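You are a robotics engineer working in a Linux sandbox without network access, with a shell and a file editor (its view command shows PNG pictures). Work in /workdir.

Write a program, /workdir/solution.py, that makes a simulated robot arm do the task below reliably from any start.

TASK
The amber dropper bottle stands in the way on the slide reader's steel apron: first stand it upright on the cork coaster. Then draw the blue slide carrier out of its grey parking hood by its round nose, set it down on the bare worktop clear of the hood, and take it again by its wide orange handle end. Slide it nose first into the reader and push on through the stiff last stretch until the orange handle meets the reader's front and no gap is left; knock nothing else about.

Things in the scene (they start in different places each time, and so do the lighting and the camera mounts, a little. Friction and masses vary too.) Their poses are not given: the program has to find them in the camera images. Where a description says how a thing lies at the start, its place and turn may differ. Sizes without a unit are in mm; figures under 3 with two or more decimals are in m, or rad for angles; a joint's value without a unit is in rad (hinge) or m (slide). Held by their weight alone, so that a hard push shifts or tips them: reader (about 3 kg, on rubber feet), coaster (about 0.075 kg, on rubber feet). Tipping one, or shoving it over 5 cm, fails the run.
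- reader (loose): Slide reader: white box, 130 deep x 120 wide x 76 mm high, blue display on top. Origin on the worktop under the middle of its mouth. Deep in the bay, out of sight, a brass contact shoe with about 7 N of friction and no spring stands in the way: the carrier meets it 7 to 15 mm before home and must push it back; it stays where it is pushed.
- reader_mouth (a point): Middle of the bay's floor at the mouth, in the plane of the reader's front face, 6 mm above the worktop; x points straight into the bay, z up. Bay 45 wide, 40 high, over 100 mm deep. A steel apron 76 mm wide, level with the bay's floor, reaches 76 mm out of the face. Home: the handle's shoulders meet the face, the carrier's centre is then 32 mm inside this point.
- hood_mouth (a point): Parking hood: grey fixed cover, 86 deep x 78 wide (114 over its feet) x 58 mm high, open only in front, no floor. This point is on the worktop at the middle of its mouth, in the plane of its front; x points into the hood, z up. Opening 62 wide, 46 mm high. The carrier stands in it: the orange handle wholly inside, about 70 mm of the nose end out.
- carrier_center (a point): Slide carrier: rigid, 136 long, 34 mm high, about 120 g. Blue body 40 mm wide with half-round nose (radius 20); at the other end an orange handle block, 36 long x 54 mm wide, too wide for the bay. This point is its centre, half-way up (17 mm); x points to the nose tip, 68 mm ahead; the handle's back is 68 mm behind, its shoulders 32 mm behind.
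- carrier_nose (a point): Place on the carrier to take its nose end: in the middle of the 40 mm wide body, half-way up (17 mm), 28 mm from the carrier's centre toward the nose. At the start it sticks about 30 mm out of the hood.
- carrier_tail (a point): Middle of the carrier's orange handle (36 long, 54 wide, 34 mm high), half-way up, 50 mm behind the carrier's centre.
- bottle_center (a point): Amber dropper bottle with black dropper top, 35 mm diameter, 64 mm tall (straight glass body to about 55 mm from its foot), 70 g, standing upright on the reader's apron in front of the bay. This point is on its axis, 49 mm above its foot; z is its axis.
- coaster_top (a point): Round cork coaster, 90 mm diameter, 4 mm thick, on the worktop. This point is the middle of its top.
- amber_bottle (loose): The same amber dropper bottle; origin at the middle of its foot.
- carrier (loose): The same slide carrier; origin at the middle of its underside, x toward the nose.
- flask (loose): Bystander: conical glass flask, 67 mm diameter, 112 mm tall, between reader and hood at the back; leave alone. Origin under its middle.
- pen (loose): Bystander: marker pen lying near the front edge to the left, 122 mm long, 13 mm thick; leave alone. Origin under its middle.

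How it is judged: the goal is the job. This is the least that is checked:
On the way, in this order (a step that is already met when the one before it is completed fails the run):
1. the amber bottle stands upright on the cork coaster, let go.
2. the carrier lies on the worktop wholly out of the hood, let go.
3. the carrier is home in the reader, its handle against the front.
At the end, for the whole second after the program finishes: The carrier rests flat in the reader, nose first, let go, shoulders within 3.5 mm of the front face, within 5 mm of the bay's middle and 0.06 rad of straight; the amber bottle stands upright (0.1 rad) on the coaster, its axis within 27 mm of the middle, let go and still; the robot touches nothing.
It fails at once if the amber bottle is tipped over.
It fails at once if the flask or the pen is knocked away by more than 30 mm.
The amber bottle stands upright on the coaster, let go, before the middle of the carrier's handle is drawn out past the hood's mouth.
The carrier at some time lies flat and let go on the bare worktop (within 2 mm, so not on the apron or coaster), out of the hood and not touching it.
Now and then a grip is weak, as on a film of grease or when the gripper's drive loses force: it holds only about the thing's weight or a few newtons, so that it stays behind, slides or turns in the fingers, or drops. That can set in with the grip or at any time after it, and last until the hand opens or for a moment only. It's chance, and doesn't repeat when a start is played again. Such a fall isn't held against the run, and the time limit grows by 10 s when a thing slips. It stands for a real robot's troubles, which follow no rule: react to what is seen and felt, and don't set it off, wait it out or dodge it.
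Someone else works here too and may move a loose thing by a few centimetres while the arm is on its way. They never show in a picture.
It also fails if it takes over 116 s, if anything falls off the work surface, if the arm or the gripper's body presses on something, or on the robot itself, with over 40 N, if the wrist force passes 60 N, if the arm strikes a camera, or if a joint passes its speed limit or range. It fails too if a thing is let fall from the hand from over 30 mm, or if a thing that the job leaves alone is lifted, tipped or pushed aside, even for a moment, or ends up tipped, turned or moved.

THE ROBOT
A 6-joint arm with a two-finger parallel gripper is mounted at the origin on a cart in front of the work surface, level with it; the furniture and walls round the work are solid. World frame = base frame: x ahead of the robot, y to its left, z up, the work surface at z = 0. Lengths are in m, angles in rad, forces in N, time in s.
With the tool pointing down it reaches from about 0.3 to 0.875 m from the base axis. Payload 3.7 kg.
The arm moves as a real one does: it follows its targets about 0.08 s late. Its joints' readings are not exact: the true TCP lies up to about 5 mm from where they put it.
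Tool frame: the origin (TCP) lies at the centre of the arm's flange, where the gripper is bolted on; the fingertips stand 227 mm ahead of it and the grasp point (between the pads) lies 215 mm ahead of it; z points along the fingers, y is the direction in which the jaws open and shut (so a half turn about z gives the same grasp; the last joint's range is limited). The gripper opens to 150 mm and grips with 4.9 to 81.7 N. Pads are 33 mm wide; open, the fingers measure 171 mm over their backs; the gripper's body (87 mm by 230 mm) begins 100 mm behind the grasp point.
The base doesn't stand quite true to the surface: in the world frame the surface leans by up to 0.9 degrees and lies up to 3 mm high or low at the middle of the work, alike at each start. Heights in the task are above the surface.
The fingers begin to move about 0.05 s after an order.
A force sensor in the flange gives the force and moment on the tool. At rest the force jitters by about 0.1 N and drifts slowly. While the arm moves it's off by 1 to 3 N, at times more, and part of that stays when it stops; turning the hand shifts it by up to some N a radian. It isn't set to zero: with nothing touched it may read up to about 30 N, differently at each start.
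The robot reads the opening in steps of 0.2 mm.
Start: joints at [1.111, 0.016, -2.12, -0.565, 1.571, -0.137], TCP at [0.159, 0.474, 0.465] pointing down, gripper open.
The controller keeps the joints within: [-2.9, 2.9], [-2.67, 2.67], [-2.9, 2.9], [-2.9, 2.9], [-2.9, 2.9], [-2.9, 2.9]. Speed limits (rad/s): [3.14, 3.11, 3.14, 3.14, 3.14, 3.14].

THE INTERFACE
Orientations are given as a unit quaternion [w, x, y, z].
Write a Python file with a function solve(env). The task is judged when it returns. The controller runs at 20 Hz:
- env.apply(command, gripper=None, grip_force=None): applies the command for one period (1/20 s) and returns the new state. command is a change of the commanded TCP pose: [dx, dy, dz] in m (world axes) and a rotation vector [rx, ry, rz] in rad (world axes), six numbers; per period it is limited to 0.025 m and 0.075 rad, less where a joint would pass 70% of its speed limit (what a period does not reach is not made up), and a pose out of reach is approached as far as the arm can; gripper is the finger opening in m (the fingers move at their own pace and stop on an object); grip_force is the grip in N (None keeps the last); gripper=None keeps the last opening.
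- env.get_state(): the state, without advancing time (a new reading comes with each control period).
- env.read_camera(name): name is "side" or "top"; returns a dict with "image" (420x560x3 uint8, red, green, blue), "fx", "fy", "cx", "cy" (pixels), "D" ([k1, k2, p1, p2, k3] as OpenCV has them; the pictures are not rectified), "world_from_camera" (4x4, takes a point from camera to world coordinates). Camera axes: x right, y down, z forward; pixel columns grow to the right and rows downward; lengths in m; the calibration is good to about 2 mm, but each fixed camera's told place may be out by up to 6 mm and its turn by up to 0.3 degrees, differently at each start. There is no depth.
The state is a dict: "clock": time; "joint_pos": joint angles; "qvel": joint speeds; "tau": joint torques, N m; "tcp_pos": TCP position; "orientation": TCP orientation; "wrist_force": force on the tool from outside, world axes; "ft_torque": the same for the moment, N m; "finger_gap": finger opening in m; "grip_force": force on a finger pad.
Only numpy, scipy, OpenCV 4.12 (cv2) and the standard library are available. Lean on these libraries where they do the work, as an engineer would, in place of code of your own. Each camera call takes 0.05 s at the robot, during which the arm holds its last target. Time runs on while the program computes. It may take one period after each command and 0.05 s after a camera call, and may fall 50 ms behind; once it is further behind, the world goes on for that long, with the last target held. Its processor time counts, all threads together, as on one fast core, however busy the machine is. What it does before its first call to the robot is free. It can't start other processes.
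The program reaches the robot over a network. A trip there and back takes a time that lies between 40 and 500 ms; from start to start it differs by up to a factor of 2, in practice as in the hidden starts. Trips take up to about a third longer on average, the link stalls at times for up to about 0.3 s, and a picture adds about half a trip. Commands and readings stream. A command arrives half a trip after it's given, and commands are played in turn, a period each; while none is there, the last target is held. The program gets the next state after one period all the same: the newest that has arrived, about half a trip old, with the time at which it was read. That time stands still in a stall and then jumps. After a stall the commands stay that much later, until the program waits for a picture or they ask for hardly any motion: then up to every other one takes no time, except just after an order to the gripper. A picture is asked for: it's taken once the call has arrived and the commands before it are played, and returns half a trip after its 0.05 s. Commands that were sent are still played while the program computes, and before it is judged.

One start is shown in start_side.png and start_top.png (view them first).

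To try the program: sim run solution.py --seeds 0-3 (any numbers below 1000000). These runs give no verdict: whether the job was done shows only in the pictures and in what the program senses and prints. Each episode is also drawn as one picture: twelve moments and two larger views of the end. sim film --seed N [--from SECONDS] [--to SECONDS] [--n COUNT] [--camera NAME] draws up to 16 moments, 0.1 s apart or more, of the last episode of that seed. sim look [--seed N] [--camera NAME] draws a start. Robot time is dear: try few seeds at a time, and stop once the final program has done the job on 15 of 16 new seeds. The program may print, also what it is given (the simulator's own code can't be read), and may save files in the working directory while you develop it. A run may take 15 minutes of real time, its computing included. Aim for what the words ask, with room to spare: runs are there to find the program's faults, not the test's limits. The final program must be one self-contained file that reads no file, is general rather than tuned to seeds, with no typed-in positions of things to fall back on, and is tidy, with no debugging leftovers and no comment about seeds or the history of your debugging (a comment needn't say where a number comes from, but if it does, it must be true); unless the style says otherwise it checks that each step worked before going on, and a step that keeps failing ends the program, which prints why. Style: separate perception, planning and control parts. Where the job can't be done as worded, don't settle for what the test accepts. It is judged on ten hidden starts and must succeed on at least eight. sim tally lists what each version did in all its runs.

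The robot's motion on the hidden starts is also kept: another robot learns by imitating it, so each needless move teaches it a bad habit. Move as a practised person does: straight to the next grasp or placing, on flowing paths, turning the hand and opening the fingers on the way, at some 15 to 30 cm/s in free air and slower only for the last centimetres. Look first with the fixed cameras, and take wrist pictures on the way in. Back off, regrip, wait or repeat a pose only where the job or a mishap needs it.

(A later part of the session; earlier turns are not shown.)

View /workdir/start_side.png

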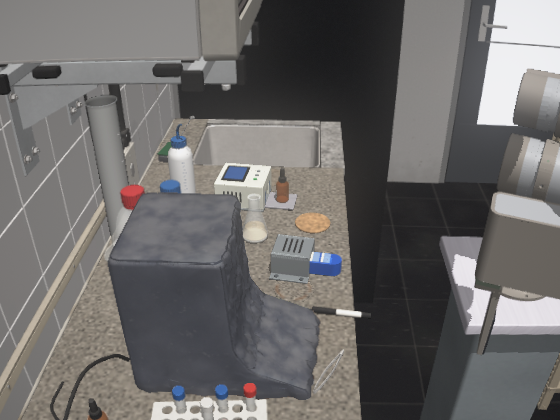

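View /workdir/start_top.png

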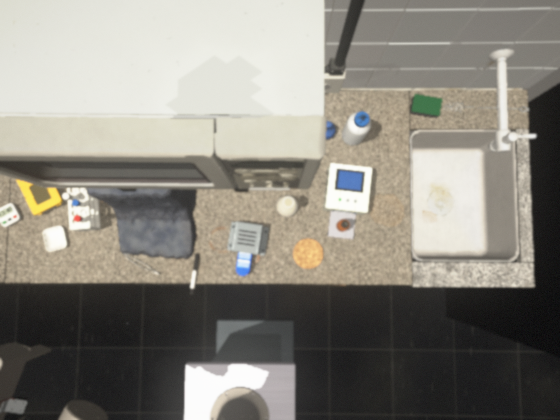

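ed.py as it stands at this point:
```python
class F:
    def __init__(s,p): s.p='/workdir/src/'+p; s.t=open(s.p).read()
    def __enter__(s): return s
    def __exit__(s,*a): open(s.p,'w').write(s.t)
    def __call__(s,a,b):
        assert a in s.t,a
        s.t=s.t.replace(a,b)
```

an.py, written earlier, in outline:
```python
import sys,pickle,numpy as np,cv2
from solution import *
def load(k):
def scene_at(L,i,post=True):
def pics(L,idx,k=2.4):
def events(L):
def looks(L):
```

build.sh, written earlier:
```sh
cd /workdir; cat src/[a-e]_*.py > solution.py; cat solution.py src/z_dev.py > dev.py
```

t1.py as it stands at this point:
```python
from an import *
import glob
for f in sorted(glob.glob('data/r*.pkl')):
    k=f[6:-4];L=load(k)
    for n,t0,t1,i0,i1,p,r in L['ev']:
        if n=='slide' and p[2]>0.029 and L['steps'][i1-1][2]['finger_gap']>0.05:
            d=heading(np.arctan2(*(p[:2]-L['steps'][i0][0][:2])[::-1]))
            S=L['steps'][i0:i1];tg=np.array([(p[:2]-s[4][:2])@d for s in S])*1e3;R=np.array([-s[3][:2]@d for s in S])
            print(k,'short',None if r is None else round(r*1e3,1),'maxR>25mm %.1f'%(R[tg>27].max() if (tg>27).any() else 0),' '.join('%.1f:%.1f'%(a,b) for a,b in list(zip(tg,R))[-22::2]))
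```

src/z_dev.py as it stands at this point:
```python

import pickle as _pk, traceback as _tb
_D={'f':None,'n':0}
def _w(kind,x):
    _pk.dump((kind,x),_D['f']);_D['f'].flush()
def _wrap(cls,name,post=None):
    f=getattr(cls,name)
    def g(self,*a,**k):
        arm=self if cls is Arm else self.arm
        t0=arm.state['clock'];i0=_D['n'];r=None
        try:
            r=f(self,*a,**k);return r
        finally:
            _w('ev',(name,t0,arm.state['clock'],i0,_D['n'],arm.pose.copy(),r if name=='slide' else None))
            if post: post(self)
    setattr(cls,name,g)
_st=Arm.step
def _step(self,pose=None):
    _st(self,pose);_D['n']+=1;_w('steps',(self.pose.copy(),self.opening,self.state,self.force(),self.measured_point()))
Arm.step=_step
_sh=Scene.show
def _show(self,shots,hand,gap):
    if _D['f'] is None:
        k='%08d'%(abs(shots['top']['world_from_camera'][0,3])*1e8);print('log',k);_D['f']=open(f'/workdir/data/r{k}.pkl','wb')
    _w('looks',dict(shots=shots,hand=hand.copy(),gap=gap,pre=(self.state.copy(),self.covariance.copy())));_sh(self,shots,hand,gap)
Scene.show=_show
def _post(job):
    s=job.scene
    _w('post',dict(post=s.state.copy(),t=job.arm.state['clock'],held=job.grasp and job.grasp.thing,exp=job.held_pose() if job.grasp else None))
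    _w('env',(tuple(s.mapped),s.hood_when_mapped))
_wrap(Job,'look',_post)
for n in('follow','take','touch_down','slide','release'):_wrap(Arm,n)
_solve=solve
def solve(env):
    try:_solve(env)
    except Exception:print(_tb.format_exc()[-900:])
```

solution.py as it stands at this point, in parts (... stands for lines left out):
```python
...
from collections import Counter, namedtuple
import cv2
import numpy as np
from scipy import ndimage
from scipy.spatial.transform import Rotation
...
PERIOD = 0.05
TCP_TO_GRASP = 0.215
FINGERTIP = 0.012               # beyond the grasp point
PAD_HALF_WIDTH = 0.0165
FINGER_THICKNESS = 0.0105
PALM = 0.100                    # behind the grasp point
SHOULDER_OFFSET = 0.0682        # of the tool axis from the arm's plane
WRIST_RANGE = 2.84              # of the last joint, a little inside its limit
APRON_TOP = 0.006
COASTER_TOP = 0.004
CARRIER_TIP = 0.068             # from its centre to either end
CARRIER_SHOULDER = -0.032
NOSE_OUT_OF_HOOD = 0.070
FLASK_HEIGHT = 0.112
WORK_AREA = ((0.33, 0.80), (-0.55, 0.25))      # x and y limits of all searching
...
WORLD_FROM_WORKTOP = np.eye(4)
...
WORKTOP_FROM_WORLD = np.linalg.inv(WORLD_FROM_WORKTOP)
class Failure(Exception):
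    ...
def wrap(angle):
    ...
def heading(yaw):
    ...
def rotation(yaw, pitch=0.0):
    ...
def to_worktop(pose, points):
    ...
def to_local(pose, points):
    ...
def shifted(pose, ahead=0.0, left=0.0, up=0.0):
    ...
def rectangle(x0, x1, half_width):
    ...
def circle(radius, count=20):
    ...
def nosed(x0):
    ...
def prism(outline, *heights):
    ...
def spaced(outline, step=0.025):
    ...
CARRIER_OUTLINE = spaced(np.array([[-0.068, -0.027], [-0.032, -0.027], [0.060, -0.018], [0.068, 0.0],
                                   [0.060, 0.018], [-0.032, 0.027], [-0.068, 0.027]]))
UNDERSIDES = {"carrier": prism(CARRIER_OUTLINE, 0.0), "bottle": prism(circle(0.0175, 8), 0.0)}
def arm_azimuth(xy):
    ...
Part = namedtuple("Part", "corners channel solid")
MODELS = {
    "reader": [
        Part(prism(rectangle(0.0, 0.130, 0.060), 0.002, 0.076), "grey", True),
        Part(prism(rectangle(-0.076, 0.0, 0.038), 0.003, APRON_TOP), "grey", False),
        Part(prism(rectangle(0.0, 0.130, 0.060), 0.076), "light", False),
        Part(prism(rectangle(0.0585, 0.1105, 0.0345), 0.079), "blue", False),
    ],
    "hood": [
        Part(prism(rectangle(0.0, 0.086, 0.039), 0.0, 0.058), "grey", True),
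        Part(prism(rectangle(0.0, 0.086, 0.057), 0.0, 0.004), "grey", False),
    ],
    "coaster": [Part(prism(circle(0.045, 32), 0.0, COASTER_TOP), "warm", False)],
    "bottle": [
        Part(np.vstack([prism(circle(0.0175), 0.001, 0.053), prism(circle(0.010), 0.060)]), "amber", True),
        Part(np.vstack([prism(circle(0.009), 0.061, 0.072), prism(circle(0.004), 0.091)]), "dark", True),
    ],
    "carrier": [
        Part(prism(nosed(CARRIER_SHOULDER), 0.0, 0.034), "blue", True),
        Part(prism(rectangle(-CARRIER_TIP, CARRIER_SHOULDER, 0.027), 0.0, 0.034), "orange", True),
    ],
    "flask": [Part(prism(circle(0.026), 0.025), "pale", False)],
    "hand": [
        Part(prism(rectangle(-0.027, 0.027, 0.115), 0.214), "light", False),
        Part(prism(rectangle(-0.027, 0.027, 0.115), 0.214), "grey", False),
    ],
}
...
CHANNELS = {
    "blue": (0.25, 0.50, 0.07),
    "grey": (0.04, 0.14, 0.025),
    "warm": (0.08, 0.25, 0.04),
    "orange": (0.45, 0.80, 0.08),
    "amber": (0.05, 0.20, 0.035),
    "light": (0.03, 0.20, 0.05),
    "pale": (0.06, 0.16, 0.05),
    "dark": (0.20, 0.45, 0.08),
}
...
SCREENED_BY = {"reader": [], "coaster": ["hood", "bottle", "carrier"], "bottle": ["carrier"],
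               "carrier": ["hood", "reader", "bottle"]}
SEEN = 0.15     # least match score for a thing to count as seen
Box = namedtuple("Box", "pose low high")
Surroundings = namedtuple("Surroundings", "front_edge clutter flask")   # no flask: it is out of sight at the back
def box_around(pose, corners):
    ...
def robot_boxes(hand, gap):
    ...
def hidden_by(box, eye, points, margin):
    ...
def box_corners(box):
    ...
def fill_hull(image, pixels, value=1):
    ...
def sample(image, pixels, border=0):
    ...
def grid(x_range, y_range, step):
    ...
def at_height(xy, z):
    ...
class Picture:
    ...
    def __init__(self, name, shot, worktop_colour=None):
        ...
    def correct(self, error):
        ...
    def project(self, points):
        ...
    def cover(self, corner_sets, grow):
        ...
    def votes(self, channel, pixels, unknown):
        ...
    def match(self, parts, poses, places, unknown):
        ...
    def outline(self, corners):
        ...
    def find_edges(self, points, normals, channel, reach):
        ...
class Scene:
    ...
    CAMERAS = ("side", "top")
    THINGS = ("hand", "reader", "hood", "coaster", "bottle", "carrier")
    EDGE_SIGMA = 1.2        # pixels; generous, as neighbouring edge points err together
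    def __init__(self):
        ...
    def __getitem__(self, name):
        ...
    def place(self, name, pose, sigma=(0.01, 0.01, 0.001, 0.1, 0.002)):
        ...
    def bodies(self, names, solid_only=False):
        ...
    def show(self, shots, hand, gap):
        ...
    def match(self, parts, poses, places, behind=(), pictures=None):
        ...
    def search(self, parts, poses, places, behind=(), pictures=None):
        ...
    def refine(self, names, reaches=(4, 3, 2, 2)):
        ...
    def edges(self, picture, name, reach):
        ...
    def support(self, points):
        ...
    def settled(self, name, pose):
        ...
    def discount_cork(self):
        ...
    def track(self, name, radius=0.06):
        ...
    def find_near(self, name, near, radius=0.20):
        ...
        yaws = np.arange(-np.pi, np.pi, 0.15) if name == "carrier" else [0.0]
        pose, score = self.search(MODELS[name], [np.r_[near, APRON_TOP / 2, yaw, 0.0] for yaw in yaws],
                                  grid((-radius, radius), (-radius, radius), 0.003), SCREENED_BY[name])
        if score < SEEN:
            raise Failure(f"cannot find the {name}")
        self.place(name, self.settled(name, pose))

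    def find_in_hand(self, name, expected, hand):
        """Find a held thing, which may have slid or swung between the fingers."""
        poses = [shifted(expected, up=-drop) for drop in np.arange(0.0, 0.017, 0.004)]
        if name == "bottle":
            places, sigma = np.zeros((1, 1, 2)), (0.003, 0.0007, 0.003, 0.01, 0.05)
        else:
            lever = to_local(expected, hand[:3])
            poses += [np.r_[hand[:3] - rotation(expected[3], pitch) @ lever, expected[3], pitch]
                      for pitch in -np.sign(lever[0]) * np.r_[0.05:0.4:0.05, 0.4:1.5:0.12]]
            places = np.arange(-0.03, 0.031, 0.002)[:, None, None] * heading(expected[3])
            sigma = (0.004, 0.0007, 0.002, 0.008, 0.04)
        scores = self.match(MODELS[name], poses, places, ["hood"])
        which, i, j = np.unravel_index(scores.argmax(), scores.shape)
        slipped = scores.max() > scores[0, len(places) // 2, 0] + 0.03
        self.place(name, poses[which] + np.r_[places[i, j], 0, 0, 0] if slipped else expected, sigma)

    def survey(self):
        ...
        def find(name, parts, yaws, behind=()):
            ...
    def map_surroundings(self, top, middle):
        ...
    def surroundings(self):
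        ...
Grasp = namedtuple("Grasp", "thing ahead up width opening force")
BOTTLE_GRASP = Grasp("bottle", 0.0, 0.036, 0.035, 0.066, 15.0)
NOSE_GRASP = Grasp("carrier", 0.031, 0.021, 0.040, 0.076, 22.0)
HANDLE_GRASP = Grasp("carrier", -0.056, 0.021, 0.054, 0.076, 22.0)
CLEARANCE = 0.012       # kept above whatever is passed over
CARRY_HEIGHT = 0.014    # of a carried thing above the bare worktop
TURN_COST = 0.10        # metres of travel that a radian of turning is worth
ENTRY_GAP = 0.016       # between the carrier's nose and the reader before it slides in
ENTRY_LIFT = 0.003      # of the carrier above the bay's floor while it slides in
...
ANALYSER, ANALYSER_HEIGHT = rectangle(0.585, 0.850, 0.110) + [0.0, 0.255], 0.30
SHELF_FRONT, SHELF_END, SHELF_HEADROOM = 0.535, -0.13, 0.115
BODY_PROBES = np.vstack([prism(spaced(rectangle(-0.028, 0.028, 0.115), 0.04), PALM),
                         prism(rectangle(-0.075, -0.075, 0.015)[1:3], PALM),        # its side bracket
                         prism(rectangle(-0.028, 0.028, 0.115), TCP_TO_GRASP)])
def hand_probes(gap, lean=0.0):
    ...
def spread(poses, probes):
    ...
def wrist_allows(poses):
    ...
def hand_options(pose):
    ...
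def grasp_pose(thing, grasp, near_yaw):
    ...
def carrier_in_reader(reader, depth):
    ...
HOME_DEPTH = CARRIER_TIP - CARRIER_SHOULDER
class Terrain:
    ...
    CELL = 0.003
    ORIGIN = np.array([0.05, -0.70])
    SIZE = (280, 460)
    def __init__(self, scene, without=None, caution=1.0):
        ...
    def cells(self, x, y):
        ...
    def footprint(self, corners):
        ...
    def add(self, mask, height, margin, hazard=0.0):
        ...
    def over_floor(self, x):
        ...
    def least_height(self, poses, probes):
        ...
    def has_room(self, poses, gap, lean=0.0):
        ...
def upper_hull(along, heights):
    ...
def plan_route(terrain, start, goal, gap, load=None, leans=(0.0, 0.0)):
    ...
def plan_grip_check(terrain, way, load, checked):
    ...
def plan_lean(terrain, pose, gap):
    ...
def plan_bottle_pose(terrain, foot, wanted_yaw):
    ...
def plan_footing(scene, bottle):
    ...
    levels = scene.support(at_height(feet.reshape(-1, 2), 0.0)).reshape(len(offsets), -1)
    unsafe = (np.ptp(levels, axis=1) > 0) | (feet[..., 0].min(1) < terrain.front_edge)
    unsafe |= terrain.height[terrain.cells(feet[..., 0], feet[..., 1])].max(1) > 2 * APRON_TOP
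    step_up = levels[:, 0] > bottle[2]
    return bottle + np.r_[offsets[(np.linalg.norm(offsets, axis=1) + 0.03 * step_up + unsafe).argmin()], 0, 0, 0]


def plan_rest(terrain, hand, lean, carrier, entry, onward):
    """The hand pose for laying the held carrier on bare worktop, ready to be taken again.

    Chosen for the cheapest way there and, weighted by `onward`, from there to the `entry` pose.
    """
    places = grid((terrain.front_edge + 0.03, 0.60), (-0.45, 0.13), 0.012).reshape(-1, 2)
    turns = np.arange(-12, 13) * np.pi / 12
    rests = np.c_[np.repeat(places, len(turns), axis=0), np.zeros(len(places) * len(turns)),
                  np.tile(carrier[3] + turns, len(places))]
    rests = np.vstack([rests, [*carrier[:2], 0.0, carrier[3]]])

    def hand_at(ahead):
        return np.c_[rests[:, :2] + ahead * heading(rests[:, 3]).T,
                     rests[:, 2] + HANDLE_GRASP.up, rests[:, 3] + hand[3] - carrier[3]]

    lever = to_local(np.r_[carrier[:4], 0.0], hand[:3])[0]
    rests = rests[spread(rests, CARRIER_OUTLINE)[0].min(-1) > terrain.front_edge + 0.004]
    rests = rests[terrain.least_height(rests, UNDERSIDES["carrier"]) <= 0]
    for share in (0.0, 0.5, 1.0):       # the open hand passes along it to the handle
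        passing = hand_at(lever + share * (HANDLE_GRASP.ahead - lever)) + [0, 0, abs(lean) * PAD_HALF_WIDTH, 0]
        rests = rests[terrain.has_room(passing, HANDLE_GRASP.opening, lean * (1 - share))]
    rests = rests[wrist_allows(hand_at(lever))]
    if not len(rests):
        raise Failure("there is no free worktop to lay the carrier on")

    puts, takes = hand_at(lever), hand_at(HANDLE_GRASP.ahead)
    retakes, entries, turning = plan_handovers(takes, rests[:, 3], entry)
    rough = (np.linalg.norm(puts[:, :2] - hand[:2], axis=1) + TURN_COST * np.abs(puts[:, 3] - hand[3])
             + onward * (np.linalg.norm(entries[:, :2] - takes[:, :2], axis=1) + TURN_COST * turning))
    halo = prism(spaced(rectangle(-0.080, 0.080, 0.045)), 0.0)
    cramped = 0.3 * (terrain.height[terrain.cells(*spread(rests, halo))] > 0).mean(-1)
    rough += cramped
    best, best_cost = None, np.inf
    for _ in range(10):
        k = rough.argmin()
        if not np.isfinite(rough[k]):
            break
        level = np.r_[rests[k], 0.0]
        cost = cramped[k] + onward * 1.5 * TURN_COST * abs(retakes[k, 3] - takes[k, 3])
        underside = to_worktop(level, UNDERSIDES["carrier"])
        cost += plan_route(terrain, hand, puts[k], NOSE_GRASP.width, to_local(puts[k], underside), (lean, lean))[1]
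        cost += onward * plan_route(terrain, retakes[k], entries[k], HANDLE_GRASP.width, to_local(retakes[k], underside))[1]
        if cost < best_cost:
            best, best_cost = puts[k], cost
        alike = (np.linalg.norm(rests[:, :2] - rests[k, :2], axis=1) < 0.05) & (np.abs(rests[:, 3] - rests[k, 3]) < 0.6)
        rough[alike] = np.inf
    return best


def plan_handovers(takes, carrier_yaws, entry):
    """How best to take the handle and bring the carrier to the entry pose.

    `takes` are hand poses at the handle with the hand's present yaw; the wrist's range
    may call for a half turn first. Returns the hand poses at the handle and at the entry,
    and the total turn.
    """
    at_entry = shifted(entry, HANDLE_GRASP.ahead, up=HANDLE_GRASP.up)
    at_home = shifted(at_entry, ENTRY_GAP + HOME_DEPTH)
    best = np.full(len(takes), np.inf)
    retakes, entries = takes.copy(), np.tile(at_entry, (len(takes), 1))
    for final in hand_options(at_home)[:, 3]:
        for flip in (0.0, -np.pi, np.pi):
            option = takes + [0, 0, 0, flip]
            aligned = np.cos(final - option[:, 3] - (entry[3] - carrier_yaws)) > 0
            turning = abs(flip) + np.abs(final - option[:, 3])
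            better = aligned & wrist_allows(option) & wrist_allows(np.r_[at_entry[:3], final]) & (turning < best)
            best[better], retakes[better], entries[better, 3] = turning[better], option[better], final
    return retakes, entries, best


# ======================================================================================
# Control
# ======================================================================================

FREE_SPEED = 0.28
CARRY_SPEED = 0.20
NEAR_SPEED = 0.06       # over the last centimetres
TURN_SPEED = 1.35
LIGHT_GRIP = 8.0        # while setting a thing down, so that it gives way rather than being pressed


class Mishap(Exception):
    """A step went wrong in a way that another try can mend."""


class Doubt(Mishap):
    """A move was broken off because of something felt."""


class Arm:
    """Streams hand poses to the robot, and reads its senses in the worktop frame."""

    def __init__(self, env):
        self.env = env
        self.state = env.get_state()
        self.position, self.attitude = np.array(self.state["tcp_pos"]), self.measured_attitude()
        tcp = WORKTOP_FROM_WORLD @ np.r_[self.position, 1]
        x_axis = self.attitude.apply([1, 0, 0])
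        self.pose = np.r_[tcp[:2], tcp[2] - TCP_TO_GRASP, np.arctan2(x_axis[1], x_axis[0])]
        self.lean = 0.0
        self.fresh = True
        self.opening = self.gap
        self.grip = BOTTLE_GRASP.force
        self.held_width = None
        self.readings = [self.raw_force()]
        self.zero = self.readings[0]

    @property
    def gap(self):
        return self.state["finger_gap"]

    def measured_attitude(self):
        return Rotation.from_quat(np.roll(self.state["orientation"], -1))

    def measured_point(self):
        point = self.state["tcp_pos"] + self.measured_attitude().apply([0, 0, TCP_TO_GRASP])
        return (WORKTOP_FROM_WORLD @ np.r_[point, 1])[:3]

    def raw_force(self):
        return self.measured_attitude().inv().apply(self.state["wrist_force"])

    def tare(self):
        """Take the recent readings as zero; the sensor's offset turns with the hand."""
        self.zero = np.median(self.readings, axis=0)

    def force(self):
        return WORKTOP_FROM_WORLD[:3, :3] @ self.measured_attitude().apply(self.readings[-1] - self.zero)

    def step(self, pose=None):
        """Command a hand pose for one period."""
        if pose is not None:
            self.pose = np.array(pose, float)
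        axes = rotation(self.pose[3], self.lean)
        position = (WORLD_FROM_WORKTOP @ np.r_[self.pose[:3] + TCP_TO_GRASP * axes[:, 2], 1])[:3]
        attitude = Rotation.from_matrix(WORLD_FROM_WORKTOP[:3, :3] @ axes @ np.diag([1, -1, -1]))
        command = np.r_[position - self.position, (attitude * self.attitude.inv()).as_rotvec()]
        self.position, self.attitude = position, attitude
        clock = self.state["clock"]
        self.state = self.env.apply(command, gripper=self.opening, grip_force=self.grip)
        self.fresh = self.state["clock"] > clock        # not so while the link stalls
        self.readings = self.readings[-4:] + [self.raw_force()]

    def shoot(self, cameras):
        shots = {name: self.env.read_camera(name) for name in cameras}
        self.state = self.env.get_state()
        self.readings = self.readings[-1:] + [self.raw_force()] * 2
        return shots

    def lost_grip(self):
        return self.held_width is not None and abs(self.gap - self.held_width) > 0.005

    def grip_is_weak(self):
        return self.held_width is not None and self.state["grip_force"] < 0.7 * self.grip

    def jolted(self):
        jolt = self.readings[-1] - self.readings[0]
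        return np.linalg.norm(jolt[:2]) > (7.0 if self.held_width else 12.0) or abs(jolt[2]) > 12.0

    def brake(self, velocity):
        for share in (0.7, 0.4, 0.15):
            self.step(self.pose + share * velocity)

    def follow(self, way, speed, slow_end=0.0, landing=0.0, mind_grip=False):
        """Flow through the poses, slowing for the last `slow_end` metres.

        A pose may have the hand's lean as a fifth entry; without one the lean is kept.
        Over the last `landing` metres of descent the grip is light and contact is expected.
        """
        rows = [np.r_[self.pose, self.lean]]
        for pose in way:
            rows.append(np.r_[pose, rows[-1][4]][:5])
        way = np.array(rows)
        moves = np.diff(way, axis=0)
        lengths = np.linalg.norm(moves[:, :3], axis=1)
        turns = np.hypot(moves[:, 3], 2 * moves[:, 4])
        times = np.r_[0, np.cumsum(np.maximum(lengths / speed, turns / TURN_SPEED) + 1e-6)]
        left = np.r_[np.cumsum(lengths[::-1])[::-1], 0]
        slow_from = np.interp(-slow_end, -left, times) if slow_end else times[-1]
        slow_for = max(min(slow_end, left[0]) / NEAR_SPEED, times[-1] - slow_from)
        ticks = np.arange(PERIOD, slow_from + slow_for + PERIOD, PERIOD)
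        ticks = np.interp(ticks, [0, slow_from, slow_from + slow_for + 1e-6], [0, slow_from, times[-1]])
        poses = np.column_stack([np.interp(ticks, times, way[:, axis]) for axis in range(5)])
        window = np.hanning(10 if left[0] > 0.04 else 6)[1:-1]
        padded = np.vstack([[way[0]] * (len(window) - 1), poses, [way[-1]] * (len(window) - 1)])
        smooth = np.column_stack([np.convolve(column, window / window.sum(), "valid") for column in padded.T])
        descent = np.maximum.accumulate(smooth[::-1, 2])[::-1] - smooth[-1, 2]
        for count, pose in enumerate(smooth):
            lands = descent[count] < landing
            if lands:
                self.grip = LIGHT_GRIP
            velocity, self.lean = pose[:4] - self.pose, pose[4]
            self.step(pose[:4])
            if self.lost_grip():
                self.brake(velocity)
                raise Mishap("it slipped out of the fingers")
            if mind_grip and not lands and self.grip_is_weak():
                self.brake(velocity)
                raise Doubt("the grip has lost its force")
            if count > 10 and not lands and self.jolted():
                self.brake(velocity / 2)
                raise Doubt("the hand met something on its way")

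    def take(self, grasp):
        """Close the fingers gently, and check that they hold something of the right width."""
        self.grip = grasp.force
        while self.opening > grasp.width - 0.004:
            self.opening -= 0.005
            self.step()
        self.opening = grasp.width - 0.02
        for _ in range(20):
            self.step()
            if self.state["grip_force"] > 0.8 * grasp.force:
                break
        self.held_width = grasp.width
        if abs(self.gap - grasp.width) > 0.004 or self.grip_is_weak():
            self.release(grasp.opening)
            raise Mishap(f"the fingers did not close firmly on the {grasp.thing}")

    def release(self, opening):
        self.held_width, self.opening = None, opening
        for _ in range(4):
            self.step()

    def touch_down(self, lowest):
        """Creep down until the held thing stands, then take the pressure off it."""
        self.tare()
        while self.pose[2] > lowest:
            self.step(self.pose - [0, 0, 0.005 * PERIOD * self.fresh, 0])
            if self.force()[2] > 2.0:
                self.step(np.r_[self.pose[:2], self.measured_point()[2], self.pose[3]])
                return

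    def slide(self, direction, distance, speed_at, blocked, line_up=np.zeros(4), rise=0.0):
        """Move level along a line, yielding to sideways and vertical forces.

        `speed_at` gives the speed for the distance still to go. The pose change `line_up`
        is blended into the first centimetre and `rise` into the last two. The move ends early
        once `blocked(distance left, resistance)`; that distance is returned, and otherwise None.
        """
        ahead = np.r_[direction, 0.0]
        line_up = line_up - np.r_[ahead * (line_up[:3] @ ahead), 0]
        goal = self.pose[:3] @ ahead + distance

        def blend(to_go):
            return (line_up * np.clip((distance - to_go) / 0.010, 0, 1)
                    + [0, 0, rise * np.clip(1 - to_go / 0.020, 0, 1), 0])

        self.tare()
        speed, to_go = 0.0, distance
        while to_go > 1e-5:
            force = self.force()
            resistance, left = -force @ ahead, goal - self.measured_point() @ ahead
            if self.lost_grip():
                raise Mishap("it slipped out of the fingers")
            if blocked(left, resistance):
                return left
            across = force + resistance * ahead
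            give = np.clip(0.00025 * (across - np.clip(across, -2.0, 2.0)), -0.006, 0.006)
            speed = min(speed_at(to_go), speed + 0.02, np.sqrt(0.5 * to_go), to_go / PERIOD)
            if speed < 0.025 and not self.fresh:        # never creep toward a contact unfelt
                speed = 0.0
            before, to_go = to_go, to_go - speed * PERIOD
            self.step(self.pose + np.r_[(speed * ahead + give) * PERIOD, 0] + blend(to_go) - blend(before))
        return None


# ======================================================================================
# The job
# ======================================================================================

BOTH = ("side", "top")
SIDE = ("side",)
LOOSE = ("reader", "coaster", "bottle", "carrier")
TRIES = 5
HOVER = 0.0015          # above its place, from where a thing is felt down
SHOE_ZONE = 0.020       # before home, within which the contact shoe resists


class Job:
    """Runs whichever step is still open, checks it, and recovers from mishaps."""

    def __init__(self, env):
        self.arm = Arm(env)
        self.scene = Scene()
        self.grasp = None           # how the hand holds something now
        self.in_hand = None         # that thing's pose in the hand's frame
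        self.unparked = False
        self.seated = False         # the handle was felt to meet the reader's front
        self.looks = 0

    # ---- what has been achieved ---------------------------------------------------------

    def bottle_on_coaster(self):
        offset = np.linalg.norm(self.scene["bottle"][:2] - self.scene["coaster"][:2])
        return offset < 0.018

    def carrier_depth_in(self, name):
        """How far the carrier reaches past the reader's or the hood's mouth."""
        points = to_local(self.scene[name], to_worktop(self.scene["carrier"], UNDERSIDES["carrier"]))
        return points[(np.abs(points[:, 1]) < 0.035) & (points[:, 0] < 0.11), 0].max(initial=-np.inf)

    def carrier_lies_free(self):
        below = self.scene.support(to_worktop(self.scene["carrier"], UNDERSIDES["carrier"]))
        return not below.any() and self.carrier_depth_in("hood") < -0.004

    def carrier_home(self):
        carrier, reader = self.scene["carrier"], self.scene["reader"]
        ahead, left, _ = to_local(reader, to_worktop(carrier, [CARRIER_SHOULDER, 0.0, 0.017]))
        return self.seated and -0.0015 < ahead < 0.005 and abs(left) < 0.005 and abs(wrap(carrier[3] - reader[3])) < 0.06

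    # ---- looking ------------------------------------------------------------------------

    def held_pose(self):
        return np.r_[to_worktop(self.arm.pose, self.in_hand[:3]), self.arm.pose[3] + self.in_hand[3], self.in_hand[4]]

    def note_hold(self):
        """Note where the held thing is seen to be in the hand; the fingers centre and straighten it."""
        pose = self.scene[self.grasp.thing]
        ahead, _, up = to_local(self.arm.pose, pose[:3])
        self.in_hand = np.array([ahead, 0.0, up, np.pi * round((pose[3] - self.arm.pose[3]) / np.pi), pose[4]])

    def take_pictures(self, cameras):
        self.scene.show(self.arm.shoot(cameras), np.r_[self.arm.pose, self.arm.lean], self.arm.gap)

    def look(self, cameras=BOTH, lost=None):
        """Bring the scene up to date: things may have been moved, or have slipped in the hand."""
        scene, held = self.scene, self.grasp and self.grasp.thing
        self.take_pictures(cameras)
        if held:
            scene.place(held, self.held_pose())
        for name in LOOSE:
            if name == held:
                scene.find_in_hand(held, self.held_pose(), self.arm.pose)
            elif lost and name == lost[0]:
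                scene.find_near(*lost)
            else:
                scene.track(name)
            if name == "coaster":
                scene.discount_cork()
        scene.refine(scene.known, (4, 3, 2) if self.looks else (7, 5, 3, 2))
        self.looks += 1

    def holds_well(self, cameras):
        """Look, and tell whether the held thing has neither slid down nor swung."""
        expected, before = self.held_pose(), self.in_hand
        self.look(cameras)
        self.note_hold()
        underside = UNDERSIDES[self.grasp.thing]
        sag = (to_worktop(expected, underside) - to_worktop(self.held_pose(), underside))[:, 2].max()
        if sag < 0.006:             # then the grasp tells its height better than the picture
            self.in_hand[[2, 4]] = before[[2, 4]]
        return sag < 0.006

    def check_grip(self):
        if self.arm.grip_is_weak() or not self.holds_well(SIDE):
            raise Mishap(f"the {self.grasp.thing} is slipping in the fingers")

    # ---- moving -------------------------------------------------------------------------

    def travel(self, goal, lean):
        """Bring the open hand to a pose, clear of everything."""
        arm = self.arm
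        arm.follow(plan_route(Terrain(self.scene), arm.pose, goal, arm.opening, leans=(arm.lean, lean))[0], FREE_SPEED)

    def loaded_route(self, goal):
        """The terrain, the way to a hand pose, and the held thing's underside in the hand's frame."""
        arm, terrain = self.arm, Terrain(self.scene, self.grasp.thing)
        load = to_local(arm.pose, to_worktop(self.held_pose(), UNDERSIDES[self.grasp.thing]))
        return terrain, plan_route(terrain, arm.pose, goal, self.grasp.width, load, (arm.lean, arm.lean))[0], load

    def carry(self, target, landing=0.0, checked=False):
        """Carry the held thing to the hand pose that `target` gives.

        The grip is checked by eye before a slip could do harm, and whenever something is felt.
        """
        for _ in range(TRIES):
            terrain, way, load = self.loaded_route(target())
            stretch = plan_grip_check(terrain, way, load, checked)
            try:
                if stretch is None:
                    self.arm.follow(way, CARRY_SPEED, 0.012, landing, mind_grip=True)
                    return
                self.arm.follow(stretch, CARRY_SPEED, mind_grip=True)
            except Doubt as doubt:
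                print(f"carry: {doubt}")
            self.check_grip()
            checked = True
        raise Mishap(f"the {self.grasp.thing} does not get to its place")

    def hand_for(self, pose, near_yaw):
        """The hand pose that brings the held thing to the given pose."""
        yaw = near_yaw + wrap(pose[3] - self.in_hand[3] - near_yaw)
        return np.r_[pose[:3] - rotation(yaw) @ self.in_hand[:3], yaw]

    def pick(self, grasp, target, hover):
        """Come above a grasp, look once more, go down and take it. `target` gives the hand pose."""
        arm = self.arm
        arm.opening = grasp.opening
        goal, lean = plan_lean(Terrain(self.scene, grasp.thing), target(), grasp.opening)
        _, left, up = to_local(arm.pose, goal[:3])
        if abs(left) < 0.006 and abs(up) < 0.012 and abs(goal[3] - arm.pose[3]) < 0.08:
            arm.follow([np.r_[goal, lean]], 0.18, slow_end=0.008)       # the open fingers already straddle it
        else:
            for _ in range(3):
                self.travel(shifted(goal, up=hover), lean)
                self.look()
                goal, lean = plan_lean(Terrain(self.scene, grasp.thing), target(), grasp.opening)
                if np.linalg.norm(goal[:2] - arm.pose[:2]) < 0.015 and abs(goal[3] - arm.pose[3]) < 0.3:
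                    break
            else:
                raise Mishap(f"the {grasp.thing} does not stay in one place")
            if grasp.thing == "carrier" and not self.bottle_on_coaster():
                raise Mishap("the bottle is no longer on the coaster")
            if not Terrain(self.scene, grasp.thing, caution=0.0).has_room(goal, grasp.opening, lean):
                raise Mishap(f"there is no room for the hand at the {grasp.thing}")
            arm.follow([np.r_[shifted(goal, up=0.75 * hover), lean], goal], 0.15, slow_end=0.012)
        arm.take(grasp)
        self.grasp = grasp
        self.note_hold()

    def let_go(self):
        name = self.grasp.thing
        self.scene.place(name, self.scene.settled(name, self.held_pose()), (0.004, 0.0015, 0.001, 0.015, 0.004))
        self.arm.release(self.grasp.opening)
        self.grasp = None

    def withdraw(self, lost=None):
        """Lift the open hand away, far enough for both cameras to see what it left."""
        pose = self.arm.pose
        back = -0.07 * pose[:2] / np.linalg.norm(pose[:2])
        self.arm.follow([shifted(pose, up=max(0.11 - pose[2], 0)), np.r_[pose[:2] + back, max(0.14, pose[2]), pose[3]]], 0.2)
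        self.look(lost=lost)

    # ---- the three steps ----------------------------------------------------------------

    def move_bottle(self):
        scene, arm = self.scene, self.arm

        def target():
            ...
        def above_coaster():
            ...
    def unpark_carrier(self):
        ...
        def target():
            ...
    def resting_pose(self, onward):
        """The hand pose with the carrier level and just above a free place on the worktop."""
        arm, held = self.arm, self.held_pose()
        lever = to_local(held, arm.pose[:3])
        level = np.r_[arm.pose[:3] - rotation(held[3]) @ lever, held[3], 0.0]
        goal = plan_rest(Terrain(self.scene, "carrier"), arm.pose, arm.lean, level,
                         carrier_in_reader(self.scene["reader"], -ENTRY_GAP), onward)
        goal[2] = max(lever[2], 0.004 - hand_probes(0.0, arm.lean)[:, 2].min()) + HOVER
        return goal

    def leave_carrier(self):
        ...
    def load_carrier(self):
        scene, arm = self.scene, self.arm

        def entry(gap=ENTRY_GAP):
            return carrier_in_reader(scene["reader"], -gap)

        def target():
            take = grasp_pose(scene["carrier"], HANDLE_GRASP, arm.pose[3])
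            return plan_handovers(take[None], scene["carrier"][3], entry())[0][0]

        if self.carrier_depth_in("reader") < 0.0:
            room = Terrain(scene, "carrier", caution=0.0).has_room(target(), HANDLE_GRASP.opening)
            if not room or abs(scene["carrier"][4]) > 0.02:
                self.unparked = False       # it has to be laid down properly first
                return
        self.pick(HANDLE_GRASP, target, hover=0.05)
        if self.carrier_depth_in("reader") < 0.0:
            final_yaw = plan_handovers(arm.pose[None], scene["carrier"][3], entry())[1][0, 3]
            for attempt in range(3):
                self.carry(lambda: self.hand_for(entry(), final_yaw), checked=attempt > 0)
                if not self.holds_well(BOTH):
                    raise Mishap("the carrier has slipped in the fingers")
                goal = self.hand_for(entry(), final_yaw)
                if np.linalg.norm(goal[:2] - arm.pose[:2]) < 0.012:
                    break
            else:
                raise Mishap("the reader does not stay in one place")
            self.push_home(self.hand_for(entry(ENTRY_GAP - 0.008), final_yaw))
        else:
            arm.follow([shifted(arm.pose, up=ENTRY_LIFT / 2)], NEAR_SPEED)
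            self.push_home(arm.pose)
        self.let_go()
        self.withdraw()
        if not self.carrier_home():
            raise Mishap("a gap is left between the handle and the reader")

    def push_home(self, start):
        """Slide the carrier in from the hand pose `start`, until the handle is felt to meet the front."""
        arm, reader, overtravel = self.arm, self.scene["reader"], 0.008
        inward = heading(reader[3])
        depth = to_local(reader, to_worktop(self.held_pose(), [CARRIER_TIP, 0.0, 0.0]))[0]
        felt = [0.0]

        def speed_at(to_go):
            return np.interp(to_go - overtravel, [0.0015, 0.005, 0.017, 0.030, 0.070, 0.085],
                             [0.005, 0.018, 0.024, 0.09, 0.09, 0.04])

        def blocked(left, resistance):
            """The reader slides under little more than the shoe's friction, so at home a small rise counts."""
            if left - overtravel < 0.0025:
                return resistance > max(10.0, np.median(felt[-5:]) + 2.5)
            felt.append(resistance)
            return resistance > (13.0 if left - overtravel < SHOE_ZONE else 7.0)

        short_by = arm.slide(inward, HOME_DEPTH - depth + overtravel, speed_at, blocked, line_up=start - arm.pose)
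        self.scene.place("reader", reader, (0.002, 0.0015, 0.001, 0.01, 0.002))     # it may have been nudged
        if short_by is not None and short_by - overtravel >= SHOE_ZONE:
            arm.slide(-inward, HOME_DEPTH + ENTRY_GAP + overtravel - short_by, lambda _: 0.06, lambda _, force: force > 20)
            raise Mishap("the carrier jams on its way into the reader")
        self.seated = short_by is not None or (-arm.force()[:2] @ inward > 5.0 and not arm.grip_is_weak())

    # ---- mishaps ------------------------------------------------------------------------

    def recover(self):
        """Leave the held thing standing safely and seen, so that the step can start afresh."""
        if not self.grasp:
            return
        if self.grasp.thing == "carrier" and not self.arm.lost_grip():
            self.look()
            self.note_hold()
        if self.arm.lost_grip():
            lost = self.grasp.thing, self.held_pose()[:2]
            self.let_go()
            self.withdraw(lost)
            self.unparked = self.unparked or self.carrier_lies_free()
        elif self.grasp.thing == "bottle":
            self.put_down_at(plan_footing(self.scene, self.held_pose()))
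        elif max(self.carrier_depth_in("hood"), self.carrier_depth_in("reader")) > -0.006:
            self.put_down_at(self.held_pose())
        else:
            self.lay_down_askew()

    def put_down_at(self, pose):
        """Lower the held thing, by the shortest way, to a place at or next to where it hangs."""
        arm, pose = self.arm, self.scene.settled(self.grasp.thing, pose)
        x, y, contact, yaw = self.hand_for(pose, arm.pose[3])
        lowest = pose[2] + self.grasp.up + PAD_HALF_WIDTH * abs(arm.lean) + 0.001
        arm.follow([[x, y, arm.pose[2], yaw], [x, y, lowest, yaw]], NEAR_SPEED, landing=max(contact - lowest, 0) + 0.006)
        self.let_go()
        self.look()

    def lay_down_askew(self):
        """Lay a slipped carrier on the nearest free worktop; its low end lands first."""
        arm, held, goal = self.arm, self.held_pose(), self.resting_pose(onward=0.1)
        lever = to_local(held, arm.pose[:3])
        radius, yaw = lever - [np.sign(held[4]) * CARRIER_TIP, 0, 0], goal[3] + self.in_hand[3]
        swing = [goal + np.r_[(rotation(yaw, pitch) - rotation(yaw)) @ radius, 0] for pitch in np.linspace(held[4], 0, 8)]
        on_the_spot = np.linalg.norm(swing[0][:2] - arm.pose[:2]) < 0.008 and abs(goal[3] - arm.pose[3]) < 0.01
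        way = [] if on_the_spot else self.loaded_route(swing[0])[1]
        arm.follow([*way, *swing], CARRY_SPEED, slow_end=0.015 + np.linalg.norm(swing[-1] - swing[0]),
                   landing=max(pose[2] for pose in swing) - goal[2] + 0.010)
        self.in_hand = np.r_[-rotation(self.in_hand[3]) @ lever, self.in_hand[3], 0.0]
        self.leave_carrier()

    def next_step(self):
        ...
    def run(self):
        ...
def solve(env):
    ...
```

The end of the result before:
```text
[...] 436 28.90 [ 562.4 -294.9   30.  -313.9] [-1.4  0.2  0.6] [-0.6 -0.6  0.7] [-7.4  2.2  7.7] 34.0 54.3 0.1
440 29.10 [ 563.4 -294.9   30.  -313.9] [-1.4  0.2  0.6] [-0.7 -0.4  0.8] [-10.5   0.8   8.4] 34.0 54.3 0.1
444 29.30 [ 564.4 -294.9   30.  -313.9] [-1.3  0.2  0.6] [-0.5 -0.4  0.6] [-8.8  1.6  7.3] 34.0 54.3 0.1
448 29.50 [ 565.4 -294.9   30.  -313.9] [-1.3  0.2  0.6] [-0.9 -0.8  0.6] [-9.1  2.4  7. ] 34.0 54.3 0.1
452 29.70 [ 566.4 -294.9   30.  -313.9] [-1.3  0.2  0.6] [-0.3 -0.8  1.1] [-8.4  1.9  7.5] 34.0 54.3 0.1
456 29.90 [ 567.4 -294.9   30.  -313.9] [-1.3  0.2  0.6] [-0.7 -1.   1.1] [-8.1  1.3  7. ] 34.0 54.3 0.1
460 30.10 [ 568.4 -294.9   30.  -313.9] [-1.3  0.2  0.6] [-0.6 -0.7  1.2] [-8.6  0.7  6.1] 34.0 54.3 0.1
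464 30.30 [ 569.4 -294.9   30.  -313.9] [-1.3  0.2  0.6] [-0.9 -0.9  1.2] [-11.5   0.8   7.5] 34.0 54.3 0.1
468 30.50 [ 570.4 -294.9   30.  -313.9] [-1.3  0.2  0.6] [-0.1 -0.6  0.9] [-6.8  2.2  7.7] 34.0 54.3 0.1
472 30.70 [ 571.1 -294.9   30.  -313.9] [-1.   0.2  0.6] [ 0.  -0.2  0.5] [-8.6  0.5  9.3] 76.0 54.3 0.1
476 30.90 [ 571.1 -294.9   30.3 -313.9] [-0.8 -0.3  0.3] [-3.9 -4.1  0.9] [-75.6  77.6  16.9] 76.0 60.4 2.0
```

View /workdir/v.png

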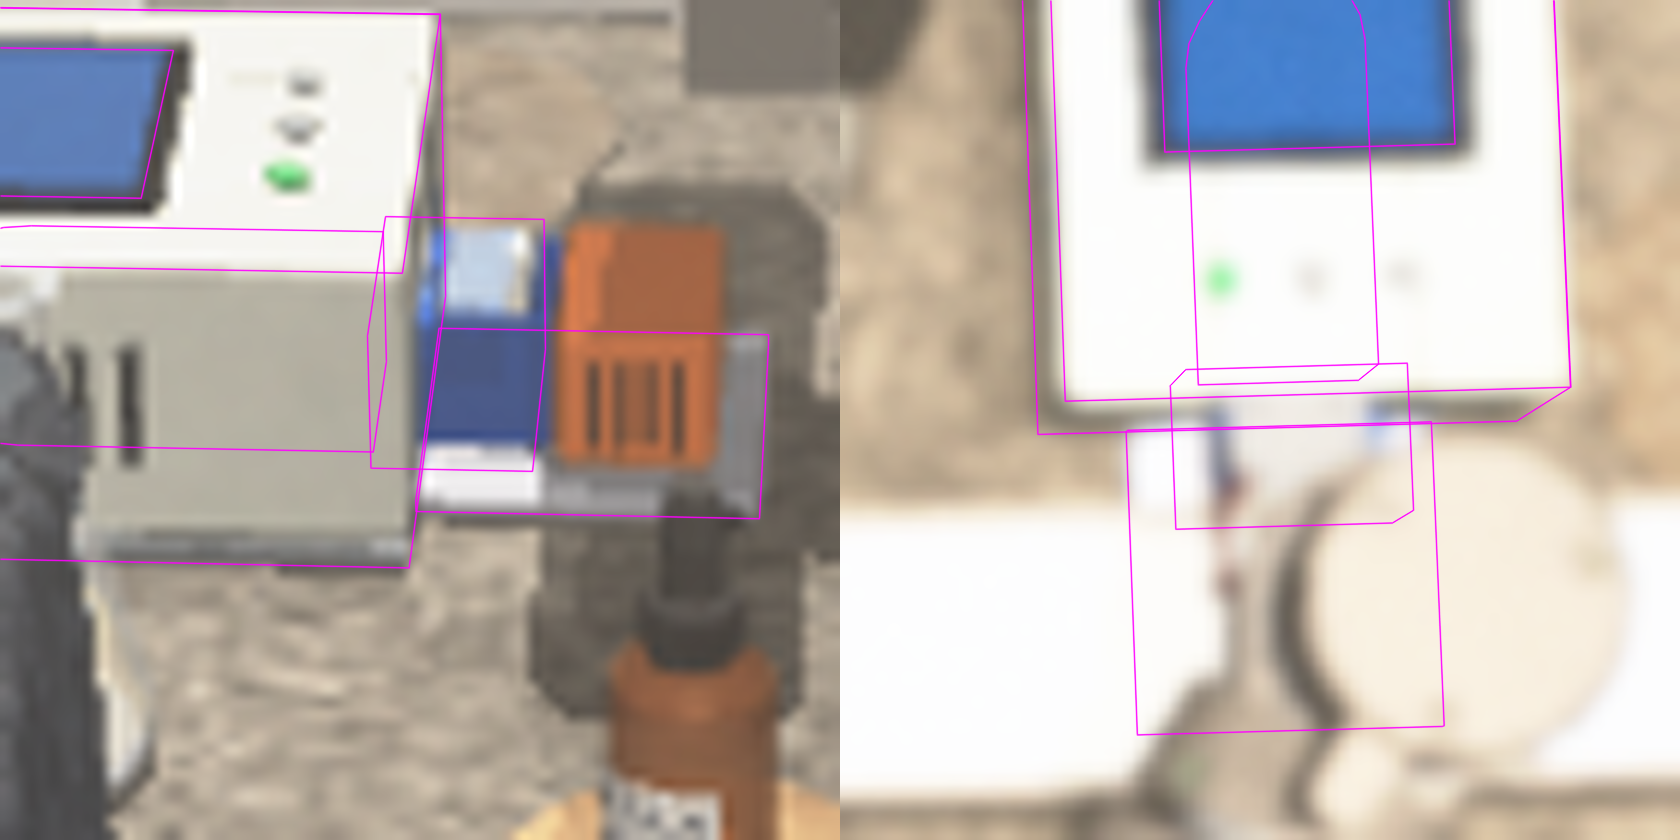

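```bash
cd /workdir && cat > e2.py <<'E'
from ed import F
with F('b_perc.py') as r:
    r('''    def find_in_hand(''','''    def find_in_bay(self):
        """Find, by its handle, how far the carrier has gone into the reader."""
        reader = self["reader"]
        home = shifted(reader, -CARRIER_SHOULDER, up=APRON_TOP - reader[2])
        places = np.arange(-0.120, 0.005, 0.001)[:, None, None] * heading(reader[3])
        pose, score = self.search(MODELS["carrier"][1:], [home], places, SCREENED_BY["carrier"])
        if score < SEEN:
            self.find_near("carrier", shifted(reader, -0.06)[:2])
        else:
            self.place("carrier", pose, (0.004, 0.0015, 0.001, 0.015, 0.004))

    def find_in_hand(''')
with F('c_plan.py') as r:
    r('''    rests = np.vstack([rests, [*carrier[:2], 0.0, carrier[3]]])
''','')
    r('''def plan_rest(''','''def can_rest_below(terrain, carrier):
    """Whether the carrier would lie safely, on worktop, apron or coaster, if lowered where it is."""
    below = terrain.height[terrain.cells(*spread(carrier, CARRIER_OUTLINE))]
    return below.max() < 2 * APRON_TOP and carrier[0] > terrain.front_edge + 0.015


def plan_rest(''')
with F('d_ctrl.py') as r:
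    r('''self.fresh, 0])
''','''self.fresh, 0])
            if self.lost_grip():
                raise Mishap("it slipped out of the fingers")
''')
with F('e_job.py') as r:
    r('''cameras=BOTH, lost=None):
        """Bring the scene up to date: things may have been moved, or have slipped in the hand."""
''','''cameras=BOTH, **searches):
        """Bring the scene up to date: things may have been moved, or have slipped in the hand.

        A thing named in `searches` is found afresh by the function given for it.
        """
''')
    r('''            elif lost and name == lost[0]:
                scene.find_near(*lost)
''','''            elif name in searches:
                searches[name]()
''')
    a=r.t.index('    def withdraw(');b=r.t.index('    # ---- the three')
    r.t=r.t[:a]+'''    def withdraw(self):
        """Lift the open hand away, far enough for both cameras to see what it left."""
        pose = self.arm.pose
        reach = np.linalg.norm(pose[:2])
        away = np.r_[pose[:2] * max(reach - 0.11, 0.33) / reach, max(0.14, pose[2]), pose[3]]
        self.arm.follow([shifted(pose, up=max(0.11 - pose[2], 0)), away], 0.24)

'''+r.t[b:]
    r('''        self.withdraw()
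        if not''','''        self.withdraw()
        self.look(carrier=scene.find_in_bay)
        if not''')
    a=r.t.index('        arm = self.arm\n        arm.opening = grasp.opening');b=r.t.index('        arm.take(grasp)')
    r.t=r.t[:a]+'''        arm = self.arm

        def plan():
            pose, angle = plan_lean(Terrain(self.scene, grasp.thing), target(), grasp.opening)
            if not has_room(pose, angle):
                raise Mishap(f"there is no room for the hand at the {grasp.thing}")
            return pose, angle

        def has_room(poses, angle):
            return Terrain(self.scene, grasp.thing, caution=0.0).has_room(poses, grasp.opening, angle).all()

        arm.opening = grasp.opening
        goal, lean = plan()
        _, left, up = to_local(arm.pose, goal[:3])
        straddles = abs(left) < 0.006 and abs(up) < 0.025 and abs(goal[3] - arm.pose[3]) < 0.08
        if straddles and has_room(np.linspace(arm.pose, goal, 6)[1:], lean):
            arm.follow([np.r_[goal, lean]], 0.18, slow_end=0.008)
        else:
            for _ in range(3):
                self.travel(shifted(goal, up=hover), lean)
                self.look()
                goal, lean = plan()
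                if np.linalg.norm(goal[:2] - arm.pose[:2]) < 0.015 and abs(goal[3] - arm.pose[3]) < 0.3:
                    break
            else:
                raise Mishap(f"the {grasp.thing} does not stay in one place")
            if grasp.thing == "carrier" and not self.bottle_on_coaster():
                raise Mishap("the bottle is no longer on the coaster")
            arm.follow([np.r_[shifted(goal, up=0.75 * hover), lean], goal], 0.15, slow_end=0.012)
'''+r.t[b:]
    r('''        goal[2] = max(lever[2], 0.004 - hand_probes(0.0, arm.lean)[:, 2].min()) + HOVER
        return goal
''','''        goal[2] = self.standing_height() + HOVER
        return goal
''')
    r('''    def pick(self''','''    def standing_height(self):
        """The hand's height with the held thing standing on the worktop, and the fingertips clear of it."""
        return max(to_local(self.held_pose(), self.arm.pose[:3])[2], 0.004 - hand_probes(0.0, self.arm.lean)[:, 2].min())

    def pick(self''')
    r('''            if left - overtravel < 0.0025:
''','''            if left - overtravel < SHOE_ZONE and arm.grip_is_weak():
                return True
            if left - overtravel < 0.0025:
''')
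    r('self.seated = short_by is not None or (-arm.force()[:2] @ inward > 5.0 and not arm.grip_is_weak())',
      'self.seated = -arm.force()[:2] @ inward > 5.0 and not arm.grip_is_weak()')
    a=r.t.index('    def recover(');b=r.t.index('        lever = to_local(held, arm.pose[:3])\n        radius')
    r.t=r.t[:a]+'''    def recover(self):
        """Leave the held thing standing safely and seen, so that the step can start afresh."""
        scene, arm = self.scene, self.arm
        if not self.grasp:
            return
        name = self.grasp.thing
        if name == "carrier" and not arm.lost_grip():
            self.look()
            self.note_hold()
        held = self.held_pose()
        if arm.lost_grip():
            self.let_go()
            self.withdraw()
            self.look(**{name: lambda: scene.find_near(name, held[:2])})
        elif name == "bottle":
            self.put_down_at(plan_footing(scene, held))
        elif (max(self.carrier_depth_in("hood"), self.carrier_depth_in("reader")) > -0.006
              or (abs(held[4]) < 0.5 and can_rest_below(Terrain(scene, name, caution=0.3), held))):
            self.put_down_at(held)
        else:
            self.lay_down_elsewhere()
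        self.unparked = self.unparked or self.carrier_lies_free()

    def put_down_at(self, pose):
        """Lower the held thing, without lifting it, to a place at or next to where it hangs."""
        arm, pose = self.arm, self.scene.settled(self.grasp.thing, pose)
        x, y, _, yaw = self.hand_for(pose, arm.pose[3])
        lowest = min(pose[2] + self.standing_height() + 0.001, arm.pose[2])
        arm.follow([[x, y, arm.pose[2], yaw], [x, y, lowest, yaw]], NEAR_SPEED, landing=0.010)
        self.let_go()
        self.look()

    def lay_down_elsewhere(self):
        """Lay a slipped carrier on the nearest free worktop; its low end lands first."""
        arm, held, goal = self.arm, self.held_pose(), self.resting_pose(onward=0.1)
'''+r.t[b:]
    a=r.t.index('        on_the_spot = ');b=r.t.index('        self.in_hand = np.r_[-rot')
    r.t=r.t[:a]+'''        arm.follow([*self.loaded_route(swing[0])[1], *swing[1:]], CARRY_SPEED,
                   slow_end=0.015 + np.linalg.norm(swing[-1] - swing[0]), landing=swing[0][2] - goal[2] + 0.010)
'''+r.t[b:]
E
python3 e2.py && sh build.sh && python3 -m pyflakes solution.py
sed -i 's/^def _post(job):/def _post(job):/' src/z_dev.py
cat > t2.py <<'E'
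from an import *
import glob
for f in sorted(glob.glob('data/r*.pkl')):
    k=f[6:-4];L=load(k)
    i=len(L['looks'])-1 if k!='42992472' else 10
    try:
        sc=scene_at(L,i,post=False)
    except Exception as e: print(k,e);continue
    reader=sc['reader'];home = shifted(reader, -CARRIER_SHOULDER, up=APRON_TOP - reader[2]);al=np.arange(-0.120, 0.005, 0.001)
    places = al[:, None, None] * heading(reader[3])
    s=[sc.match(MODELS['carrier'][1:],[home],places,SCREENED_BY['carrier'],[p])[0,:,0] for p in sc.pictures]
    t=sum(s)
    sc.find_in_bay();sc.refine(sc.known,(4,3,2))
    print(k,['%.2f@%.0f'%(x.max(),al[x.argmax()]*1e3) for x in s+[t]],to_local(sc['reader'],to_worktop(sc['carrier'],[-.032,0,.017]))*1e3)
E
python3 t2.py
```

```text
Traceback (most recent call last):
  File "/workdir/t2.py", line 13, in <module>
    sc.find_in_bay();sc.refine(sc.known,(4,3,2))
    ~~~~~~~~~~~~~~^^
  File "/workdir/solution.py", line 492, in find_in_bay
    self.find_near("carrier", shifted(reader, -0.06)[:2])
    ~~~~~~~~~~~~~~^^^^^^^^^^^^^^^^^^^^^^^^^^^^^^^^^^^^^^^
  File "/workdir/solution.py", line 482, in find_near
    raise Failure(f"cannot find the {name}")
solution.Failure: cannot find the carrier
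```

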